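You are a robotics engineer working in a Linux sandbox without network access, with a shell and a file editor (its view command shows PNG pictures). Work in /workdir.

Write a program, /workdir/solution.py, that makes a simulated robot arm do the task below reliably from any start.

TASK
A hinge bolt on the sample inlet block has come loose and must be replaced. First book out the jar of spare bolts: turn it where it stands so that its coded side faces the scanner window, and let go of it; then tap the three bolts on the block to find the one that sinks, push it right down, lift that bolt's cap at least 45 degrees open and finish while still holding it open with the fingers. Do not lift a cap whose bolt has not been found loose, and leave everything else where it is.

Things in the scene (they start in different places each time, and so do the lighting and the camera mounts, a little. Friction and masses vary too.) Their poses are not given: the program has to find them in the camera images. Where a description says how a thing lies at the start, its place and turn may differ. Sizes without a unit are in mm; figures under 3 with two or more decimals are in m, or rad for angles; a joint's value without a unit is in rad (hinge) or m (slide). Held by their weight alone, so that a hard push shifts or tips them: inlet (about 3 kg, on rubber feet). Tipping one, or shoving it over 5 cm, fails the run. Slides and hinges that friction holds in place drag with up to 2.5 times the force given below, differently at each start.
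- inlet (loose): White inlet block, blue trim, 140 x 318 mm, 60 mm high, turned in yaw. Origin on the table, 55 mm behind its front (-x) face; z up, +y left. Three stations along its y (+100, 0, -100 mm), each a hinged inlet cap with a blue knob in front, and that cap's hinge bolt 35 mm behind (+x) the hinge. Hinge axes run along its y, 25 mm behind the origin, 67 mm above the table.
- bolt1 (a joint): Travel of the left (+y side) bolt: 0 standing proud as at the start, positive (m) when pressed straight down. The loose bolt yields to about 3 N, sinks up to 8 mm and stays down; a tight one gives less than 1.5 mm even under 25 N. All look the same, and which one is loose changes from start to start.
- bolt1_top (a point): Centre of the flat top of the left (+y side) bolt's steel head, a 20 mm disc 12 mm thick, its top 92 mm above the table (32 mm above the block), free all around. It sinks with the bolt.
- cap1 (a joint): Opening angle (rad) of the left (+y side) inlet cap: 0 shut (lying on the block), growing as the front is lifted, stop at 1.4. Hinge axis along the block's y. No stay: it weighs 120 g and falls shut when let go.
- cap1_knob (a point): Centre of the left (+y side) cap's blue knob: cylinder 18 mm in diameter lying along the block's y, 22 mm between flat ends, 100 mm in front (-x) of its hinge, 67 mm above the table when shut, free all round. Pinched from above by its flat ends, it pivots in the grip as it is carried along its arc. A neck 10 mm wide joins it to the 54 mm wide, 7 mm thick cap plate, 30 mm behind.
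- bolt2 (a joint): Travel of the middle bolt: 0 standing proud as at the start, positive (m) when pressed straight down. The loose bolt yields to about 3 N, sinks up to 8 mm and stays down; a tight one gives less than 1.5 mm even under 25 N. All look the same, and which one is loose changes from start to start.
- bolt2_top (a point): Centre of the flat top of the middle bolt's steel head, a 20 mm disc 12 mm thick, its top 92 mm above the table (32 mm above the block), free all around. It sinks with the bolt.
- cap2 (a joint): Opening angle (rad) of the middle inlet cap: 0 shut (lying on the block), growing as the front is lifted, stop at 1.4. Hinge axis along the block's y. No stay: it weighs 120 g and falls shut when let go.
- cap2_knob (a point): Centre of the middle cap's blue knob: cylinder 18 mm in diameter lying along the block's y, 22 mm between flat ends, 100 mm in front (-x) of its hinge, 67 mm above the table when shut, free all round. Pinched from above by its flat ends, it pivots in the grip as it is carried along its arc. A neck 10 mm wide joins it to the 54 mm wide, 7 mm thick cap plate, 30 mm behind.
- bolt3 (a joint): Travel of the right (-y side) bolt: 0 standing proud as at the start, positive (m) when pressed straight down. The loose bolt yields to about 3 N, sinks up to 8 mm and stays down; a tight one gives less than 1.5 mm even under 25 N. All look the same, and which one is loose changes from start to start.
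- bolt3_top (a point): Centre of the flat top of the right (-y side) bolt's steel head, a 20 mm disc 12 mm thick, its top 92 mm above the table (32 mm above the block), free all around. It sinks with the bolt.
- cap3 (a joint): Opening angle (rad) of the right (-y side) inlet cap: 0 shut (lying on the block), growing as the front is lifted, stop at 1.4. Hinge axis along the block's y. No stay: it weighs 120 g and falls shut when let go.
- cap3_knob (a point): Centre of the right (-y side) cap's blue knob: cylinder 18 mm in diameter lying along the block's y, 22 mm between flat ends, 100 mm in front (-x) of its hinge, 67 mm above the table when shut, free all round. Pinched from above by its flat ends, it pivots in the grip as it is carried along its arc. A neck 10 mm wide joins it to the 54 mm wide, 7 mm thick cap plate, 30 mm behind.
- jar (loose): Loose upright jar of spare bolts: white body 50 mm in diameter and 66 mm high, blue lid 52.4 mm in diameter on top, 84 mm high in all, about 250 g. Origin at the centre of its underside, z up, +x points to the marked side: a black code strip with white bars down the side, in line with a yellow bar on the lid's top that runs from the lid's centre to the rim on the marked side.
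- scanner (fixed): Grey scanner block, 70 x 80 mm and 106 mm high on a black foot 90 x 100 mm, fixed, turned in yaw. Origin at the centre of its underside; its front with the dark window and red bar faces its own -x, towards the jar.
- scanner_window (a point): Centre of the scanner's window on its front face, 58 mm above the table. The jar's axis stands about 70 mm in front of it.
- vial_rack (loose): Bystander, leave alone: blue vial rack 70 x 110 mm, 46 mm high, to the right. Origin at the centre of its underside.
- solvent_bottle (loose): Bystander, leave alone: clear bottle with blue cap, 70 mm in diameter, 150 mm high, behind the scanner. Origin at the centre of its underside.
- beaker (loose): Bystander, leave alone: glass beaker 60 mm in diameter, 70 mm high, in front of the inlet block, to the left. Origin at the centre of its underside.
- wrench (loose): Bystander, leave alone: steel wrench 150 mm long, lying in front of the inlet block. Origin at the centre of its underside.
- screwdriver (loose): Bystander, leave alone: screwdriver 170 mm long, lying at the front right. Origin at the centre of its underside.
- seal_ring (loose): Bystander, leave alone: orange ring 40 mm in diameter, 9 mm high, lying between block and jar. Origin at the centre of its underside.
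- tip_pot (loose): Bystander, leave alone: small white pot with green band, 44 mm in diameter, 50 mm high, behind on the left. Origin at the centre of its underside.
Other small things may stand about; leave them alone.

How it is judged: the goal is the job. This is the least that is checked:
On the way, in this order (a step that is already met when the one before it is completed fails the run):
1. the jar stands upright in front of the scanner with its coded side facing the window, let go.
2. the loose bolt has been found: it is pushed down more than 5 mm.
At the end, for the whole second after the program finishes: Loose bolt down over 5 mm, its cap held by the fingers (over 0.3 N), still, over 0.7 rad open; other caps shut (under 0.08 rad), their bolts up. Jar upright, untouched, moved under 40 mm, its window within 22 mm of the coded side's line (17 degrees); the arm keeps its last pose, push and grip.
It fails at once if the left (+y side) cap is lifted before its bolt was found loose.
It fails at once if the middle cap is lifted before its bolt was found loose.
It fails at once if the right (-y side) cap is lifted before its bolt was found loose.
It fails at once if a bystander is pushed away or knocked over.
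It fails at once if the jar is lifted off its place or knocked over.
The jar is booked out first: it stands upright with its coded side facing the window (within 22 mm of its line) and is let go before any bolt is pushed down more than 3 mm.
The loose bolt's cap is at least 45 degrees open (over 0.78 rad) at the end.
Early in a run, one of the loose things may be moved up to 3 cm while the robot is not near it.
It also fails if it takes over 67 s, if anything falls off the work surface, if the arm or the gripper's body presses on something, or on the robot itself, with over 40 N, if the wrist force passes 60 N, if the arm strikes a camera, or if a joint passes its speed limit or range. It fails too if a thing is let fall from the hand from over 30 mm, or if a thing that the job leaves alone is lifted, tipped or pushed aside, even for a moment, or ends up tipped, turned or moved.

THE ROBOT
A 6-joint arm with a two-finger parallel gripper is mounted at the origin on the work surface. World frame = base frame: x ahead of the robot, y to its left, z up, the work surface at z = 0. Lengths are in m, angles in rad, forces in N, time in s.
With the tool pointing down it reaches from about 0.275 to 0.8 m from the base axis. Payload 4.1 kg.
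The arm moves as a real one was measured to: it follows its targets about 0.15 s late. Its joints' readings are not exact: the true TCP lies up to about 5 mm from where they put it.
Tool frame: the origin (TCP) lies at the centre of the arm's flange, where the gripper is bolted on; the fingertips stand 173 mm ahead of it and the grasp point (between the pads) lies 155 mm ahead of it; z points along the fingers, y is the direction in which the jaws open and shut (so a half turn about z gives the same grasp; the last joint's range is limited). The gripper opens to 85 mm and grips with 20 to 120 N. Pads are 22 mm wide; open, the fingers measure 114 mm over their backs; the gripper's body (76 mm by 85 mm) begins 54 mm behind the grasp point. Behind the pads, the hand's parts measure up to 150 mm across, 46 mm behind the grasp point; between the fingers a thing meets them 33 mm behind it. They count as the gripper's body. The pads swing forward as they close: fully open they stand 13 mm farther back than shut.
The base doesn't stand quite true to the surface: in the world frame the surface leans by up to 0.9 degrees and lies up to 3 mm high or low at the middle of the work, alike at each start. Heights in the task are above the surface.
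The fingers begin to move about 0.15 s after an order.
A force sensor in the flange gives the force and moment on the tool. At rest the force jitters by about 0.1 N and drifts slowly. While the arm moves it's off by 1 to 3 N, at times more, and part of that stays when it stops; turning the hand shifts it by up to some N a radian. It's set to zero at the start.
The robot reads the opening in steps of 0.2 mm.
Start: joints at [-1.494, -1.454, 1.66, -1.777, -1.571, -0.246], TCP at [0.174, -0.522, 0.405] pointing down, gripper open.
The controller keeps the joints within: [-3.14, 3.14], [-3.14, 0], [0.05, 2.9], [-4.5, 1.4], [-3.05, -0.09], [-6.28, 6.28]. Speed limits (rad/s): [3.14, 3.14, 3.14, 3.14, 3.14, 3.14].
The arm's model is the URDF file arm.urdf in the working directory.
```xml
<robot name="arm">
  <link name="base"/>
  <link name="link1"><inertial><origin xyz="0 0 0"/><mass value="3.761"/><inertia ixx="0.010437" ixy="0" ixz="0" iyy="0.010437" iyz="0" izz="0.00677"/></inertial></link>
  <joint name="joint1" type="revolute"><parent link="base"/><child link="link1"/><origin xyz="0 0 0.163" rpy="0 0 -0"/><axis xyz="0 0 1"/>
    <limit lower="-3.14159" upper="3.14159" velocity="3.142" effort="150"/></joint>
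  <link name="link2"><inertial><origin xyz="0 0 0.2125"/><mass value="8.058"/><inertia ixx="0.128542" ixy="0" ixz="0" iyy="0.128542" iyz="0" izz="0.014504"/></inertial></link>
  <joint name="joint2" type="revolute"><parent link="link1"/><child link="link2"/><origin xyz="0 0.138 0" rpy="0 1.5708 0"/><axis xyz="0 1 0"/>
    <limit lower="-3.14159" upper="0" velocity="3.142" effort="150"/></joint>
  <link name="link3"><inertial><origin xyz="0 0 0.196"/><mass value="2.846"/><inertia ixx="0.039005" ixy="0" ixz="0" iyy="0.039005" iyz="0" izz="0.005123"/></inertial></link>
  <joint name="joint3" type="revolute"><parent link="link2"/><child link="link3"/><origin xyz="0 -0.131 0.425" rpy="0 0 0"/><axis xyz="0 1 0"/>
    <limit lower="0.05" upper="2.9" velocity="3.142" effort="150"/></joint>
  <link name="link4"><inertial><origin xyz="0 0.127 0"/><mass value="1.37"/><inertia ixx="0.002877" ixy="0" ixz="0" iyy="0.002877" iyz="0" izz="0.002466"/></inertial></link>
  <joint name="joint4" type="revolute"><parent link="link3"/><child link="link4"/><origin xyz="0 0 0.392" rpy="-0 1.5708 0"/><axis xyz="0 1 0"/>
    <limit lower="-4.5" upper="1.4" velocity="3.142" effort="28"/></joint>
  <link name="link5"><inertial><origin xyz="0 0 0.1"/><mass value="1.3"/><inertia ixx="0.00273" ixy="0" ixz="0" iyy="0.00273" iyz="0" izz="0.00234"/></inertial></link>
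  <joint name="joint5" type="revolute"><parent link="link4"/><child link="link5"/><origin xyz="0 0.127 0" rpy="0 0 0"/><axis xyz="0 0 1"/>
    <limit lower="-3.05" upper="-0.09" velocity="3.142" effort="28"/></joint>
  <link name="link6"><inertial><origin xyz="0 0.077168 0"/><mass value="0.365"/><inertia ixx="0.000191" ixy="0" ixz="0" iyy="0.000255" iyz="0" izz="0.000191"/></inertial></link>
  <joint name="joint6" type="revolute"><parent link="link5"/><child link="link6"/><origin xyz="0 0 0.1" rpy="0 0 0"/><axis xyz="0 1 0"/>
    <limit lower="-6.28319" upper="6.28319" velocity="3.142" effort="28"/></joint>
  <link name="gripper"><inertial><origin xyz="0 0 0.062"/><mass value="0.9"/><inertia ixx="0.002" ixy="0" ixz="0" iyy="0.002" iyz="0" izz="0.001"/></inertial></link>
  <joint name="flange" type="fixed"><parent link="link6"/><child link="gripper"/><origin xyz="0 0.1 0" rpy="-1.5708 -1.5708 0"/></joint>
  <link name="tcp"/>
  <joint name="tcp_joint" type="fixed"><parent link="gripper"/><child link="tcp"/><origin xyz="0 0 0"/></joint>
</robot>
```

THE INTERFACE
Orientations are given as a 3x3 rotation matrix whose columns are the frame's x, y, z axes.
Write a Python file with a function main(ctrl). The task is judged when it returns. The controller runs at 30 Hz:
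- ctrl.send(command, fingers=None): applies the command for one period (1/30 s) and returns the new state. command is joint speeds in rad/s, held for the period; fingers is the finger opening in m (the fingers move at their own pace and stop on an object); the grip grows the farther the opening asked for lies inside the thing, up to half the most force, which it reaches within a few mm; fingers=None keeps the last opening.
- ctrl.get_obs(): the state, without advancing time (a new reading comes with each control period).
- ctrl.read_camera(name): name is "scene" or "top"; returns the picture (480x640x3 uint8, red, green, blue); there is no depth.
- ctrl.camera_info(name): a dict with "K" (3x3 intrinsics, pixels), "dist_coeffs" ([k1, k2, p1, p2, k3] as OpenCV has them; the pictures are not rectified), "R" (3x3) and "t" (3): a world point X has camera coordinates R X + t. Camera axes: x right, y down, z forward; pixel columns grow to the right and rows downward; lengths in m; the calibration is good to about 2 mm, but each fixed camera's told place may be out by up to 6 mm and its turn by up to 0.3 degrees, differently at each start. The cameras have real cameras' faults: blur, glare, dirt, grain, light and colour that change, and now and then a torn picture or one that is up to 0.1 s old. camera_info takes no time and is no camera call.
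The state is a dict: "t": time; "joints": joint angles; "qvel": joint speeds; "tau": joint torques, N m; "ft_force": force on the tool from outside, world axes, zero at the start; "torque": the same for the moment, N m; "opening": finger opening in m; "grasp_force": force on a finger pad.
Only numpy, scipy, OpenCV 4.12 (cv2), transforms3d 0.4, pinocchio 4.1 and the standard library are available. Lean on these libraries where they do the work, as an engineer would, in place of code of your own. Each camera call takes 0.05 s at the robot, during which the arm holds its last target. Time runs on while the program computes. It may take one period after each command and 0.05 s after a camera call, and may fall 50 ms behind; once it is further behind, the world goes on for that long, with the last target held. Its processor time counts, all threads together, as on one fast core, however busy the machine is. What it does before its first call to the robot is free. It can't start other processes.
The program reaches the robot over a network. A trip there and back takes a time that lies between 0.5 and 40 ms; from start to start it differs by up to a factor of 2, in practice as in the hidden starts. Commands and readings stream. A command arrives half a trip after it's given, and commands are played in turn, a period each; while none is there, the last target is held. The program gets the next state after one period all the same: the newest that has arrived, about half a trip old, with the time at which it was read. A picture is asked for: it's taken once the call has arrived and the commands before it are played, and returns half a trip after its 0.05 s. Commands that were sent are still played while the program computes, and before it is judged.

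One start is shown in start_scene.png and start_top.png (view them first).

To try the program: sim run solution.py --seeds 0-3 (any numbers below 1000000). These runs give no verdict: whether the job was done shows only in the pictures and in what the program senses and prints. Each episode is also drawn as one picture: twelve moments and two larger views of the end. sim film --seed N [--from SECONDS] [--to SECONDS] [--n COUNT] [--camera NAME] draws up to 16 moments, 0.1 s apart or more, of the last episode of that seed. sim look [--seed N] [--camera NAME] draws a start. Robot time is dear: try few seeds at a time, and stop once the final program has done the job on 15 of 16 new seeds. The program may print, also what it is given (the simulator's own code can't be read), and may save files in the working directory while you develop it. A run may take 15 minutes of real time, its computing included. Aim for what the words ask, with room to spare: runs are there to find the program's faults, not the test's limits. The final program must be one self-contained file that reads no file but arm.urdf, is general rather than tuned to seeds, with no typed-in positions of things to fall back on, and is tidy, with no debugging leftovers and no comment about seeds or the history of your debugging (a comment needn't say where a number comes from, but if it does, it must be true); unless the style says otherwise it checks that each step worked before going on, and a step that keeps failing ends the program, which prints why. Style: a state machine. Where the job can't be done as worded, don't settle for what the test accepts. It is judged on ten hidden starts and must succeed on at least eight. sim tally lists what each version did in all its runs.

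View /workdir/start_scene.png

View /workdir/start_top.png

```bash
cd /workdir; ls -la; sim --help; sim run --help; sim look --help; sim film --help; nproc; python3 -V
```

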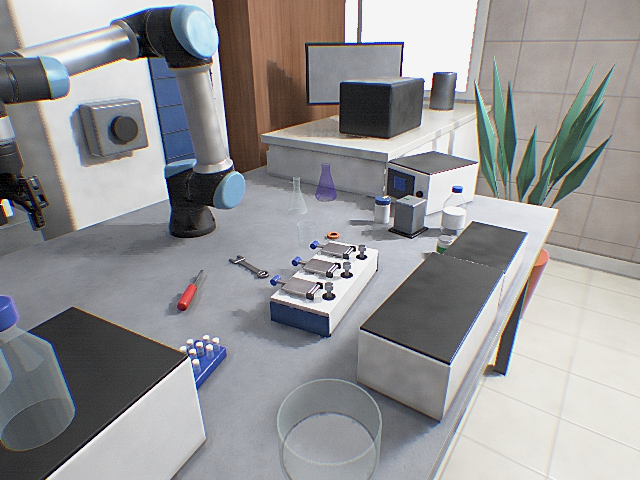

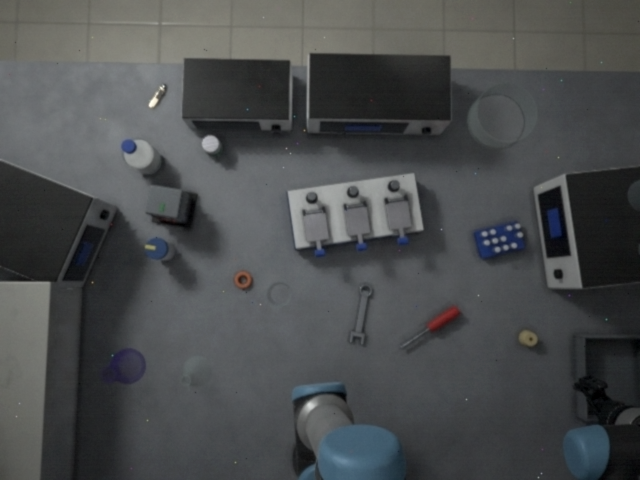

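```text
total 816
drwxr-xr-x  3 agent agent   4096 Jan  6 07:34 .
drwxr-xr-x 23 root  root    4096 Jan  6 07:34 ..
-rw-r--r--  1 agent agent   2848 Jan  1  1970 arm.urdf
drwxr-xr-x  2 agent agent   4096 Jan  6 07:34 pics
-rw-r--r--  1 agent agent 507853 Jan  1  1970 start_scene.png
-rw-r--r--  1 agent agent 311209 Jan  1  1970 start_top.png
usage: sim [-h] {run,look,film,tally} ...

positional arguments:
  {run,look,film,tally}

options:
  -h, --help            show this help message and exit
usage: sim run [-h] [--seeds SEEDS] [--film] program

positional arguments:
  program

options:
  -h, --help     show this help message and exit
  --seeds SEEDS
  --film
usage: sim look [-h] [--seed SEED] [--camera CAMERA]

options:
  -h, --help       show this help message and exit
  --seed SEED
  --camera CAMERA
usage: sim film [-h] [--seed SEED] [--from START] [--to STOP] [--n N]
                [--camera CAMERA]

options:
  -h, --help       show this help message and exit
  --seed SEED
  --from START
  --to STOP
  --n N
  --camera CAMERA
4
Python 3.13.15
```

```bash
cd /workdir; mkdir -p data; cat > grab.py <<'E'
import numpy as np, pickle, time, os
def main(ctrl):
    d={}
    for n in ("top","scene"):
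        d[n+"_info"]=ctrl.camera_info(n)
        d[n]=[ctrl.read_camera(n) for _ in range(6)]
    o=ctrl.get_obs(); d['obs']=o
    k=len(os.listdir('data'))
    pickle.dump(d,open(f'data/g{k}_{int(time.time()*1000)%100000}.pkl','wb'))
    print(k,o); print(d['top_info'],d['scene_info'])
E
time sim run grab.py --seeds 0-3; ls data pics; sim tally
```

```text
seed 0: ran (1.94 s)
  peaks (forces smoothed over 0.04 s; joint_speed as a share of its limit): {'wrist_N': 0.03, 'joint_speed': 0.0}
  printed:
    0 {'t': 0.6417, 'joints': array([-1.494012, -1.453464,  1.659972, -1.77726 , -1.5708  , -0.246132]), 'qvel': array([-0.00076938,  0.00361987, -0.0001747 ,  0.00316135, -0.00465332,
            0.00166008]), 'tau': array([ 5.47767038e-05, -2.75994433e+01, -2.26903883e+01, -2.57206029e+00,
           -5.16708296e-03, -3.50733725e-02]), 'ft_force': array([-0.12682408, -0.00891432,  0.14986274]), 'torque': array([-0.01207502, -0.00710643, -0.00704462]), 'grasp_force': 0.0, 'opening': 0.08543999999999999}
    {'K': array([[534.53,   0.  , 319.5 ],
           [  0.  , 534.53, 239.5 ],
           [  0.  ,   0.  ,   1.  ]]), 'dist_coeffs': array([0., 0., 0., 0., 0.]), 'R': array([[ 0.01104024, -0.99987463, -0.01135071],
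           [-0.99633898, -0.01003741, -0.08489925],
           [ 0.08477467,  0.01224646, -0.99632489]]), 't': array([0.01324607, 0.51477883, 1.29662895])} {'K': array([[413.16666667,   0.        , 319.5       ],
           [  0.        , 413.16666667, 239.5       ],
           [  0.        ,   0.        ,   1.        ]]), 'dist_coeffs': array([-0.,  0.,  0.,  0.,  0.]), 'R': array([[ 0.82567598,  0.56412658,  0.00451458],
           [ 0.24156966, -0.34631569, -0.90648196],
           [-0.5098071 ,  0.74955097, -0.42222041]]), 't': array([-0.42208309, -0.04516618,  1.39608477])}
seed 1: ran (1.92 s)
  peaks (forces smoothed over 0.04 s; joint_speed as a share of its limit): {'wrist_N': 0.03, 'joint_speed': 0.0}
  printed:
    2 {'t': 0.625, 'joints': array([-1.494072, -1.4535  ,  1.66002 , -1.777272, -1.570824, -0.246156]), 'qvel': array([ 0.00010983,  0.00425171, -0.00071799,  0.00578071, -0.00054681,
           -0.00241583]), 'tau': array([ -0.04916056, -27.64004584, -22.71946746,  -2.49062604,
             0.05736214,   0.04669654]), 'ft_force': array([ 0.21268838,  0.18264782, -0.14871357]), 'torque': array([ 0.00333603, -0.00321646,  0.01513178]), 'grasp_force': 0.0, 'opening': 0.08543999999999999}
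    {'K': array([[534.53,   0.  , 319.5 ],
           [  0.  , 534.53, 239.5 ],
           [  0.  ,   0.  ,   1.  ]]), 'dist_coeffs': array([0., 0., 0., 0., 0.]), 'R': array([[ 0.01442056, -0.99982324,  0.01206358],
           [-0.99601658, -0.01542532, -0.08782389],
           [ 0.08799446, -0.01074906, -0.99606297]]), 't': array([0.00170393, 0.51654722, 1.27752199])} {'K': array([[413.16666667,   0.        , 319.5       ],
           [  0.        , 413.16666667, 239.5       ],
           [  0.        ,   0.        ,   1.        ]]), 'dist_coeffs': array([-0.,  0.,  0.,  0.,  0.]), 'R': array([[ 0.84192969,  0.53929453, -0.01777099],
           [ 0.22733781, -0.38439633, -0.8947385 ],
           [-0.48935868,  0.74926689, -0.44623672]]), 't': array([-0.44551955, -0.05548724,  1.36422134])}
seed 2: ran (1.94 s)
  peaks (forces smoothed over 0.04 s; joint_speed as a share of its limit): {'wrist_N': 0.03, 'joint_speed': 0.0}
  printed:
    3 {'t': 0.6417, 'joints': array([-1.494108, -1.453536,  1.659996, -1.777248, -1.570788, -0.24606 ]), 'qvel': array([-9.73105287e-04, -1.96997630e-03,  1.59104815e-03, -2.79621585e-03,
           -4.19208476e-05,  1.31559892e-05]), 'tau': array([-4.20789017e-04, -2.76207789e+01, -2.26943749e+01, -2.63742388e+00,
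            2.06000176e-02, -5.97607933e-02]), 'ft_force': array([ 0.0807578 , -0.05623508,  0.03105921]), 'torque': array([ 0.00845428, -0.00315384, -0.00750448]), 'grasp_force': 0.0, 'opening': 0.08543999999999999}
    {'K': array([[534.53,   0.  , 319.5 ],
           [  0.  , 534.53, 239.5 ],
           [  0.  ,   0.  ,   1.  ]]), 'dist_coeffs': array([0., 0., 0., 0., 0.]), 'R': array([[ 0.00211072, -0.99923155, -0.039139  ],
           [-0.99665579,  0.00109511, -0.08170698],
           [ 0.08168705,  0.03918057, -0.9958876 ]]), 't': array([0.04550917, 0.50630012, 1.28090652])} {'K': array([[413.16666667,   0.        , 319.5       ],
           [  0.        , 413.16666667, 239.5       ],
           [  0.        ,   0.        ,   1.        ]]), 'dist_coeffs': array([-0.,  0.,  0.,  0.,  0.]), 'R': array([[ 0.8395563 ,  0.54309817,  0.01376911],
           [ 0.23484289, -0.33994772, -0.91065052],
           [-0.48989186,  0.76777596, -0.41294799]]), 't': array([-0.45048042, -0.01955384,  1.34893932])}
seed 3: ran (1.93 s)
  peaks (forces smoothed over 0.04 s; joint_speed as a share of its limit): {'wrist_N': 0.03, 'joint_speed': 0.0}
  printed:
    1 {'t': 0.6333, 'joints': array([-1.494012, -1.453476,  1.66002 , -1.777296, -1.570788, -0.24612 ]), 'qvel': array([-0.00262974, -0.00066195,  0.00175861,  0.0019012 , -0.00378307,
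           -0.00108351]), 'tau': array([-2.06465369e-02, -2.75983919e+01, -2.25841841e+01, -2.54689114e+00,
           -2.18386963e-02, -2.86557525e-02]), 'ft_force': array([-0.19280656, -0.0352007 ,  0.1817543 ]), 'torque': array([ 0.00170641,  0.00501506, -0.00021003]), 'grasp_force': 0.0, 'opening': 0.08543999999999999}
    {'K': array([[534.53,   0.  , 319.5 ],
           [  0.  , 534.53, 239.5 ],
           [  0.  ,   0.  ,   1.  ]]), 'dist_coeffs': array([0., 0., 0., 0., 0.]), 'R': array([[ 0.01485751, -0.99977074, -0.01541816],
           [-0.99875386, -0.01410412, -0.04787277],
           [ 0.04764433,  0.01611022, -0.99873444]]), 't': array([0.00532651, 0.49306403, 1.32943474])} {'K': array([[413.16666667,   0.        , 319.5       ],
           [  0.        , 413.16666667, 239.5       ],
           [  0.        ,   0.        ,   1.        ]]), 'dist_coeffs': array([-0.,  0.,  0.,  0.,  0.]), 'R': array([[ 0.83046642,  0.55706061, -0.003001  ],
           [ 0.229131  , -0.3464891 , -0.90963965],
           [-0.50776423,  0.75473756, -0.41538742]]), 't': array([-0.43471479, -0.02283447,  1.36755186])}
4 run
data:
g0_11768.pkl
g1_11941.pkl
g2_12326.pkl
g3_12514.pkl

pics:
version 1, grab.py: 4 runs, on seeds 0-3; peak wrist force 0 N, highest fall 0 mm, largest shift of a thing to be left alone 0 mm
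The program as it stands hasn't run.

real	0m9.269s
user	0m0.025s
sys	0m0.000s
```

```bash
cd /workdir; cat > v.py <<'E'
import pickle,glob,cv2,numpy as np
fs=sorted(glob.glob('data/g*.pkl'))
T=[];S=[];A=[]
for f in fs:
    d=pickle.load(open(f,'rb'))
    t=np.median(d['top'],0).astype(np.uint8); s=np.median(d['scene'],0).astype(np.uint8)
    A.append(np.hstack([t,s]))
    T.append(cv2.resize(t[130:320,110:450],None,fx=3,fy=3,interpolation=cv2.INTER_CUBIC))
    S.append(cv2.resize(s[160:350,230:490],None,fx=3,fy=3,interpolation=cv2.INTER_CUBIC))
cv2.imwrite('a.png',np.vstack(A)[...,::-1])
cv2.imwrite('b.png',np.vstack([np.hstack(x) for x in zip(T,S)][:2])[...,::-1])
cv2.imwrite('c.png',np.vstack([np.hstack(x) for x in zip(T,S)][2:])[...,::-1])
E
python3 v.py; ls pics; python3 -c "import matplotlib"
```

View /workdir/a.png

View /workdir/b.png

View /workdir/c.png

```text
Traceback (most recent call last):
  File "<string>", line 1, in <module>
    import matplotlib
ModuleNotFoundError: No module named 'matplotlib'
```

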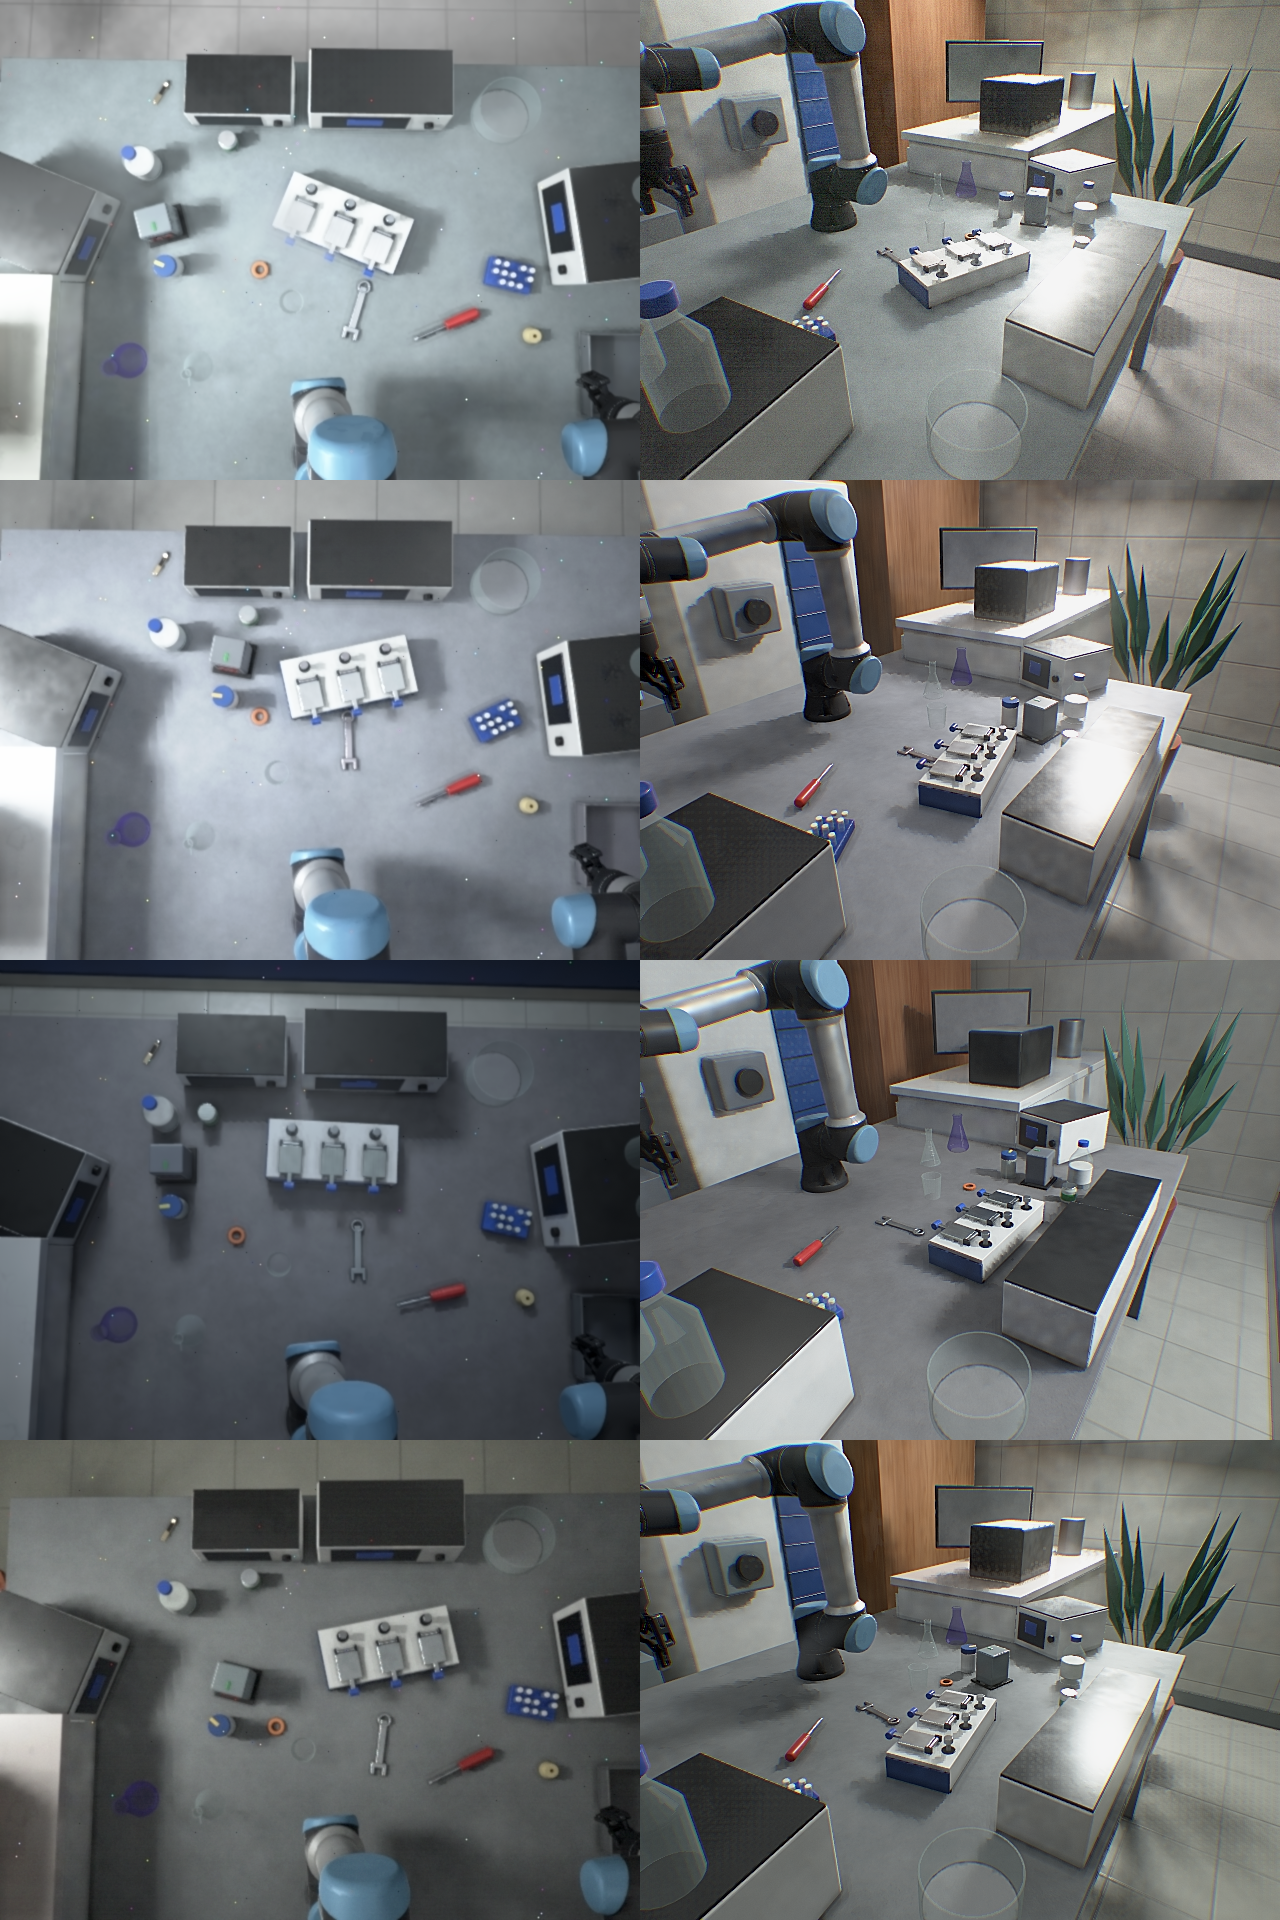

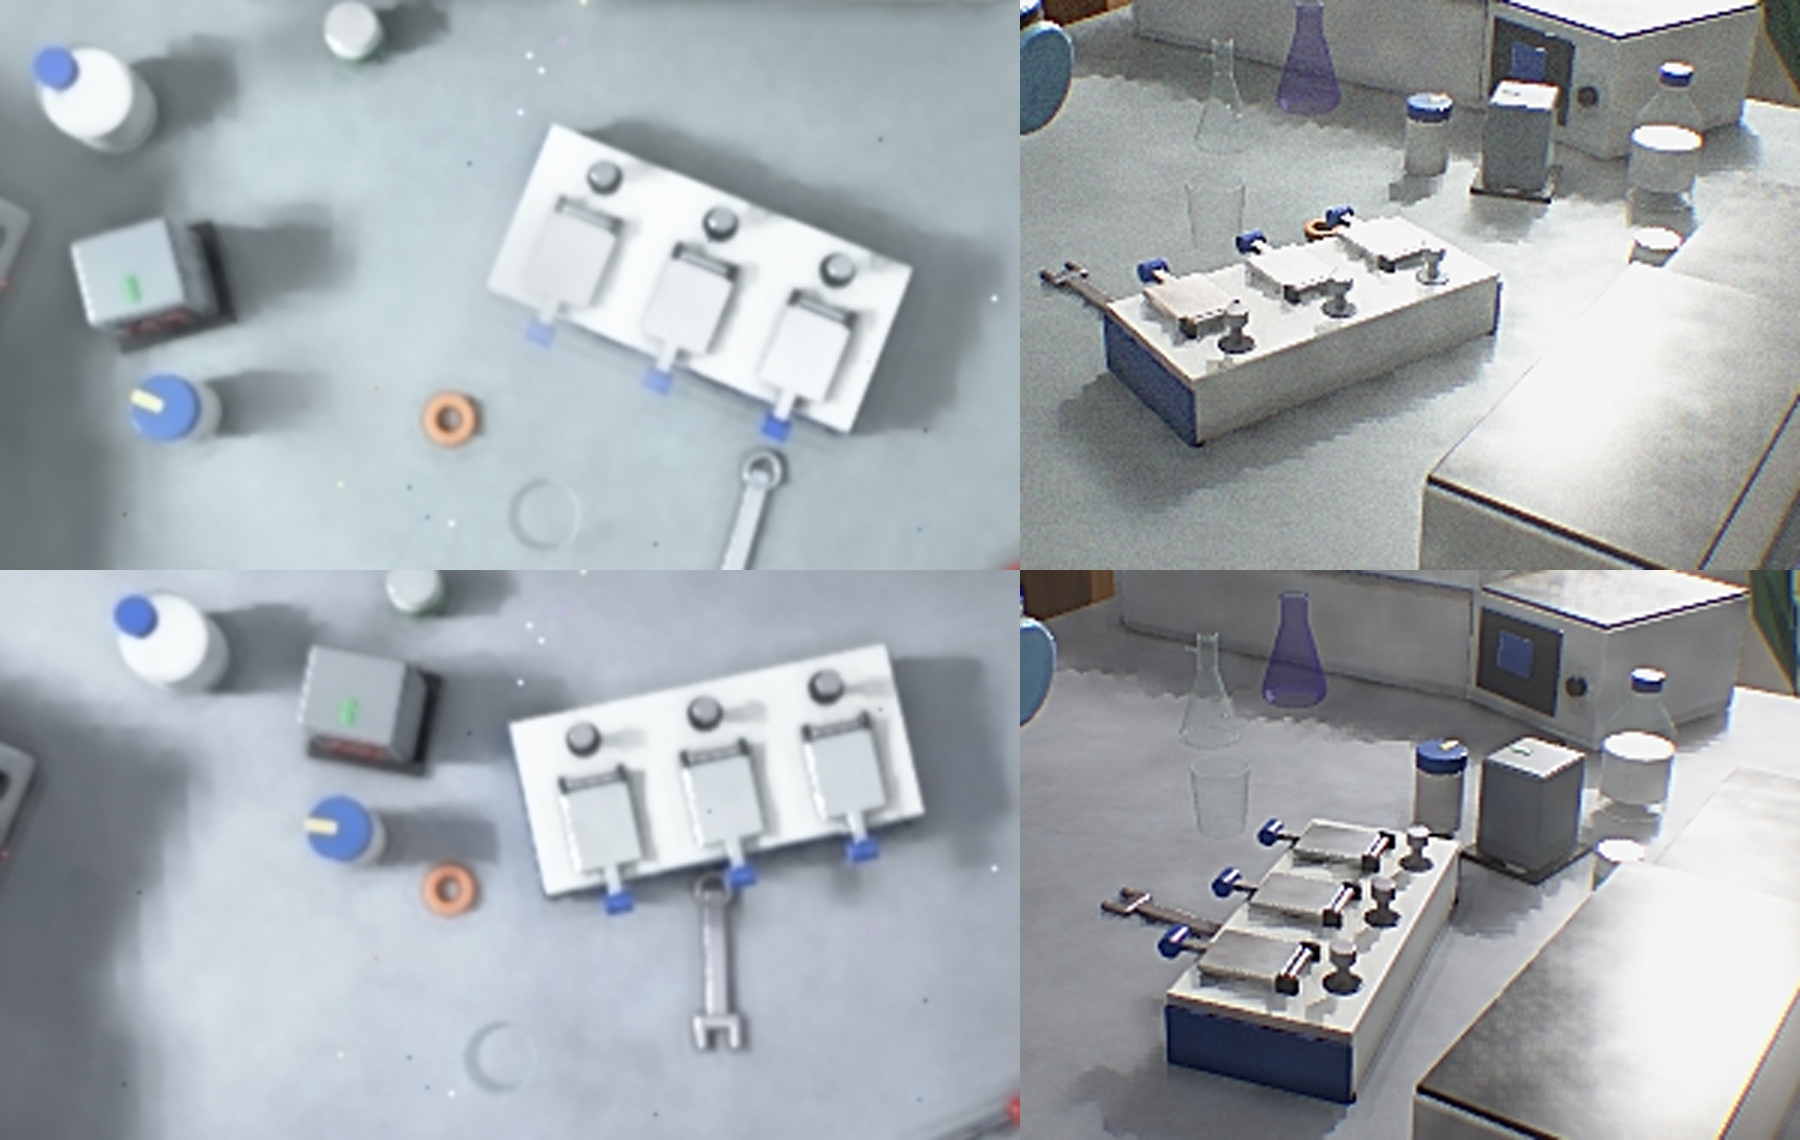

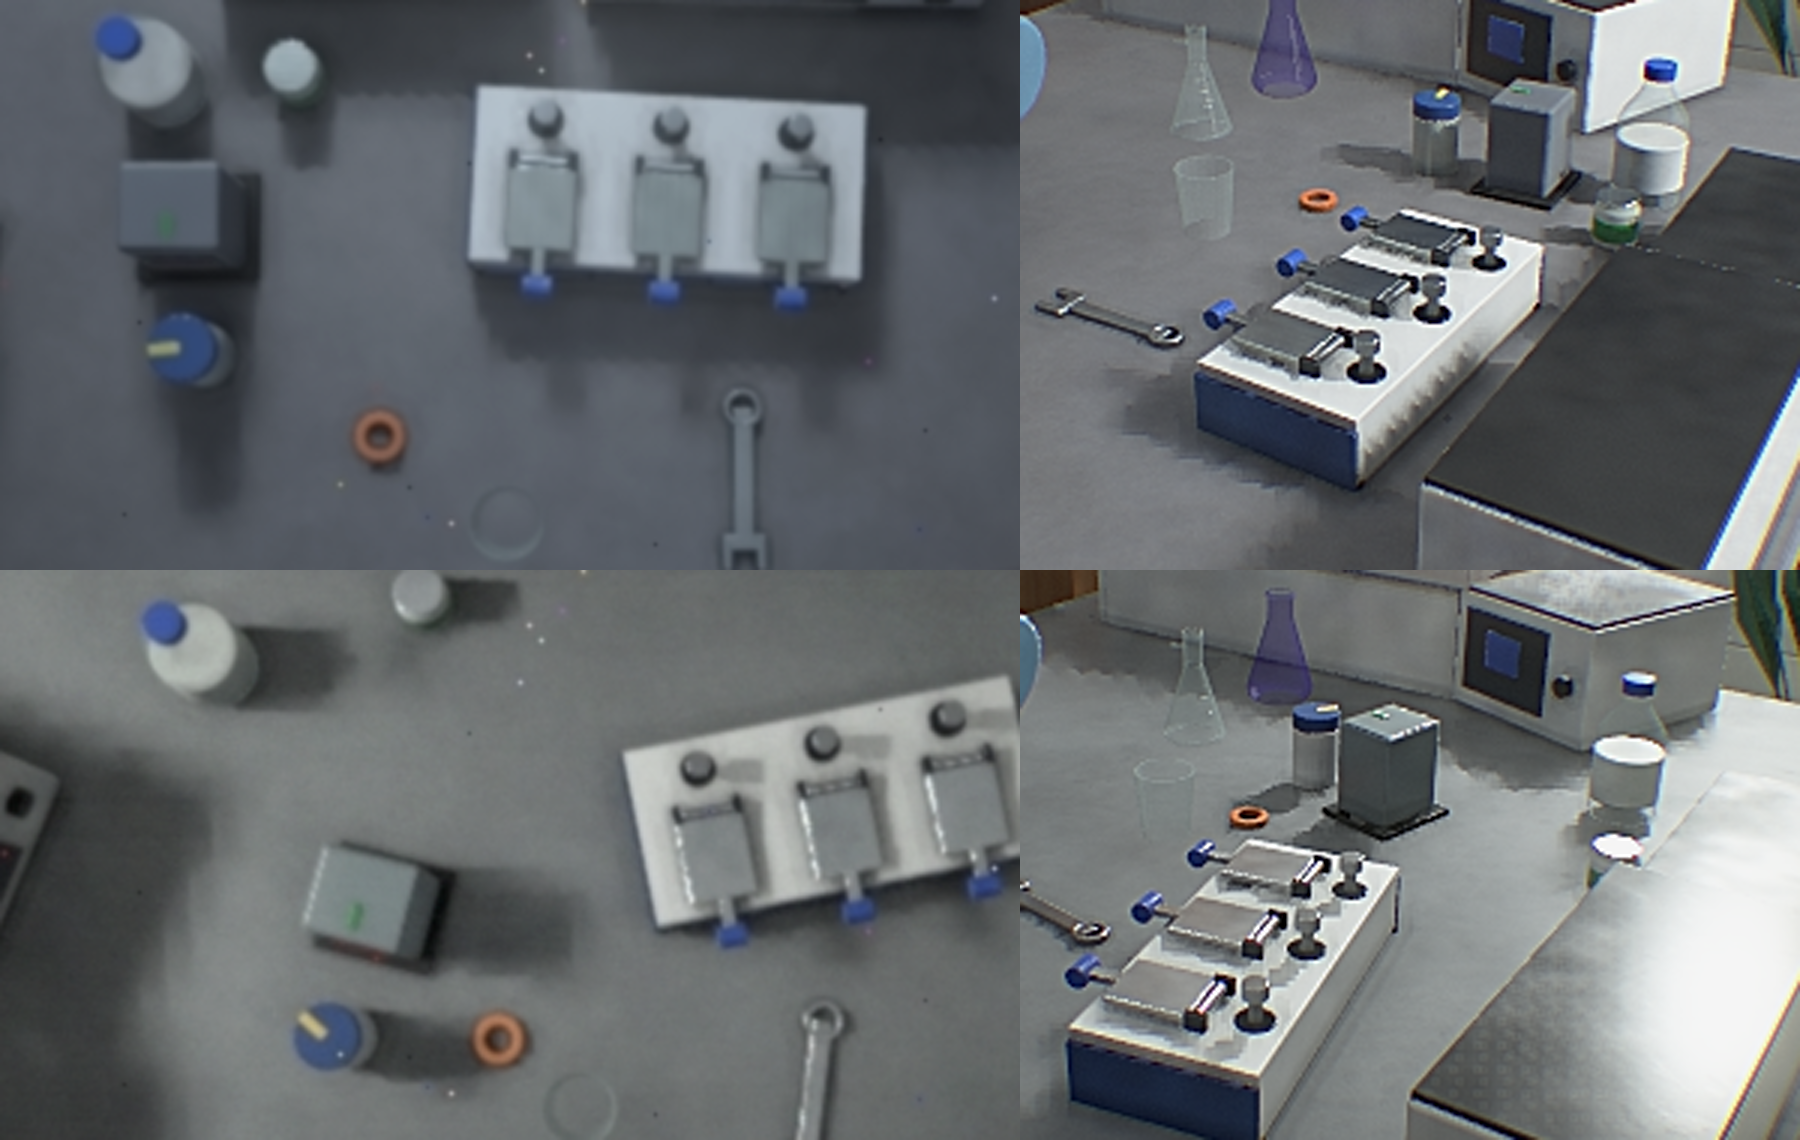

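```bash
cd /workdir; cat > grab.py <<'E'
import numpy as np, pickle, time, os
def main(ctrl):
    d={}
    for n in ("top","scene"):
        d[n+"_info"]=ctrl.camera_info(n)
        d[n]=[ctrl.read_camera(n) for _ in range(5 if n=='top' else 2)]
    k=int(abs(d['top_info']['t'][0])*1e8)%100000
    pickle.dump(d,open(f'data/h{k}.pkl','wb'))
    print(k)
E
sim run grab.py --seeds 4-15 | grep -v peaks | tr '\n' ' '
cat > v.py <<'E'
import pickle,glob,cv2,numpy as np
fs=sorted(glob.glob('data/[gh]*.pkl'))
def rect(im,info,z,x0,x1,y0,y1,res):
    X,Y=np.meshgrid(np.arange(x1,x0,-res),np.arange(y1,y0,-res),indexing='ij')
    P=np.stack([X,Y,X*0+z],-1)@info['R'].T+info['t']; P=P@info['K'].T
    return cv2.remap(im,(P[...,0]/P[...,2]).astype('f4'),(P[...,1]/P[...,2]).astype('f4'),cv2.INTER_CUBIC)
T=[]
for f in fs:
    d=pickle.load(open(f,'rb'))
    t=np.median(d['top'],0).astype(np.uint8)
    r=rect(t,d['top_info'],.084,.35,.8,-.3,.5,.0016)
    cv2.putText(r,f[5:-4],(5,15),0,.5,(255,0,0))
    T.append(r)
cv2.imwrite('a.png',np.vstack([np.hstack(T[i:i+4]) for i in range(0,16,4)])[...,::-1])
E
python3 v.py
```

View /workdir/a.png

```text
seed 4: ran (1.67 s)   printed:     55461 seed 5: ran (1.67 s)   printed:     24981 seed 6: ran (1.67 s)   printed:     62804 seed 7: ran (1.67 s)   printed:     90285 seed 8: ran (1.67 s)   printed:     18371 seed 9: ran (1.67 s)   printed:     32320 seed 10: ran (1.67 s)   printed:     39211 seed 11: ran (1.67 s)   printed:     19456 seed 12: ran (1.67 s)   printed:     67954 seed 13: ran (1.67 s)   printed:     6650 seed 14: ran (1.67 s)   printed:     35068 seed 15: ran (1.67 s)   printed:     48277 12 run
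```

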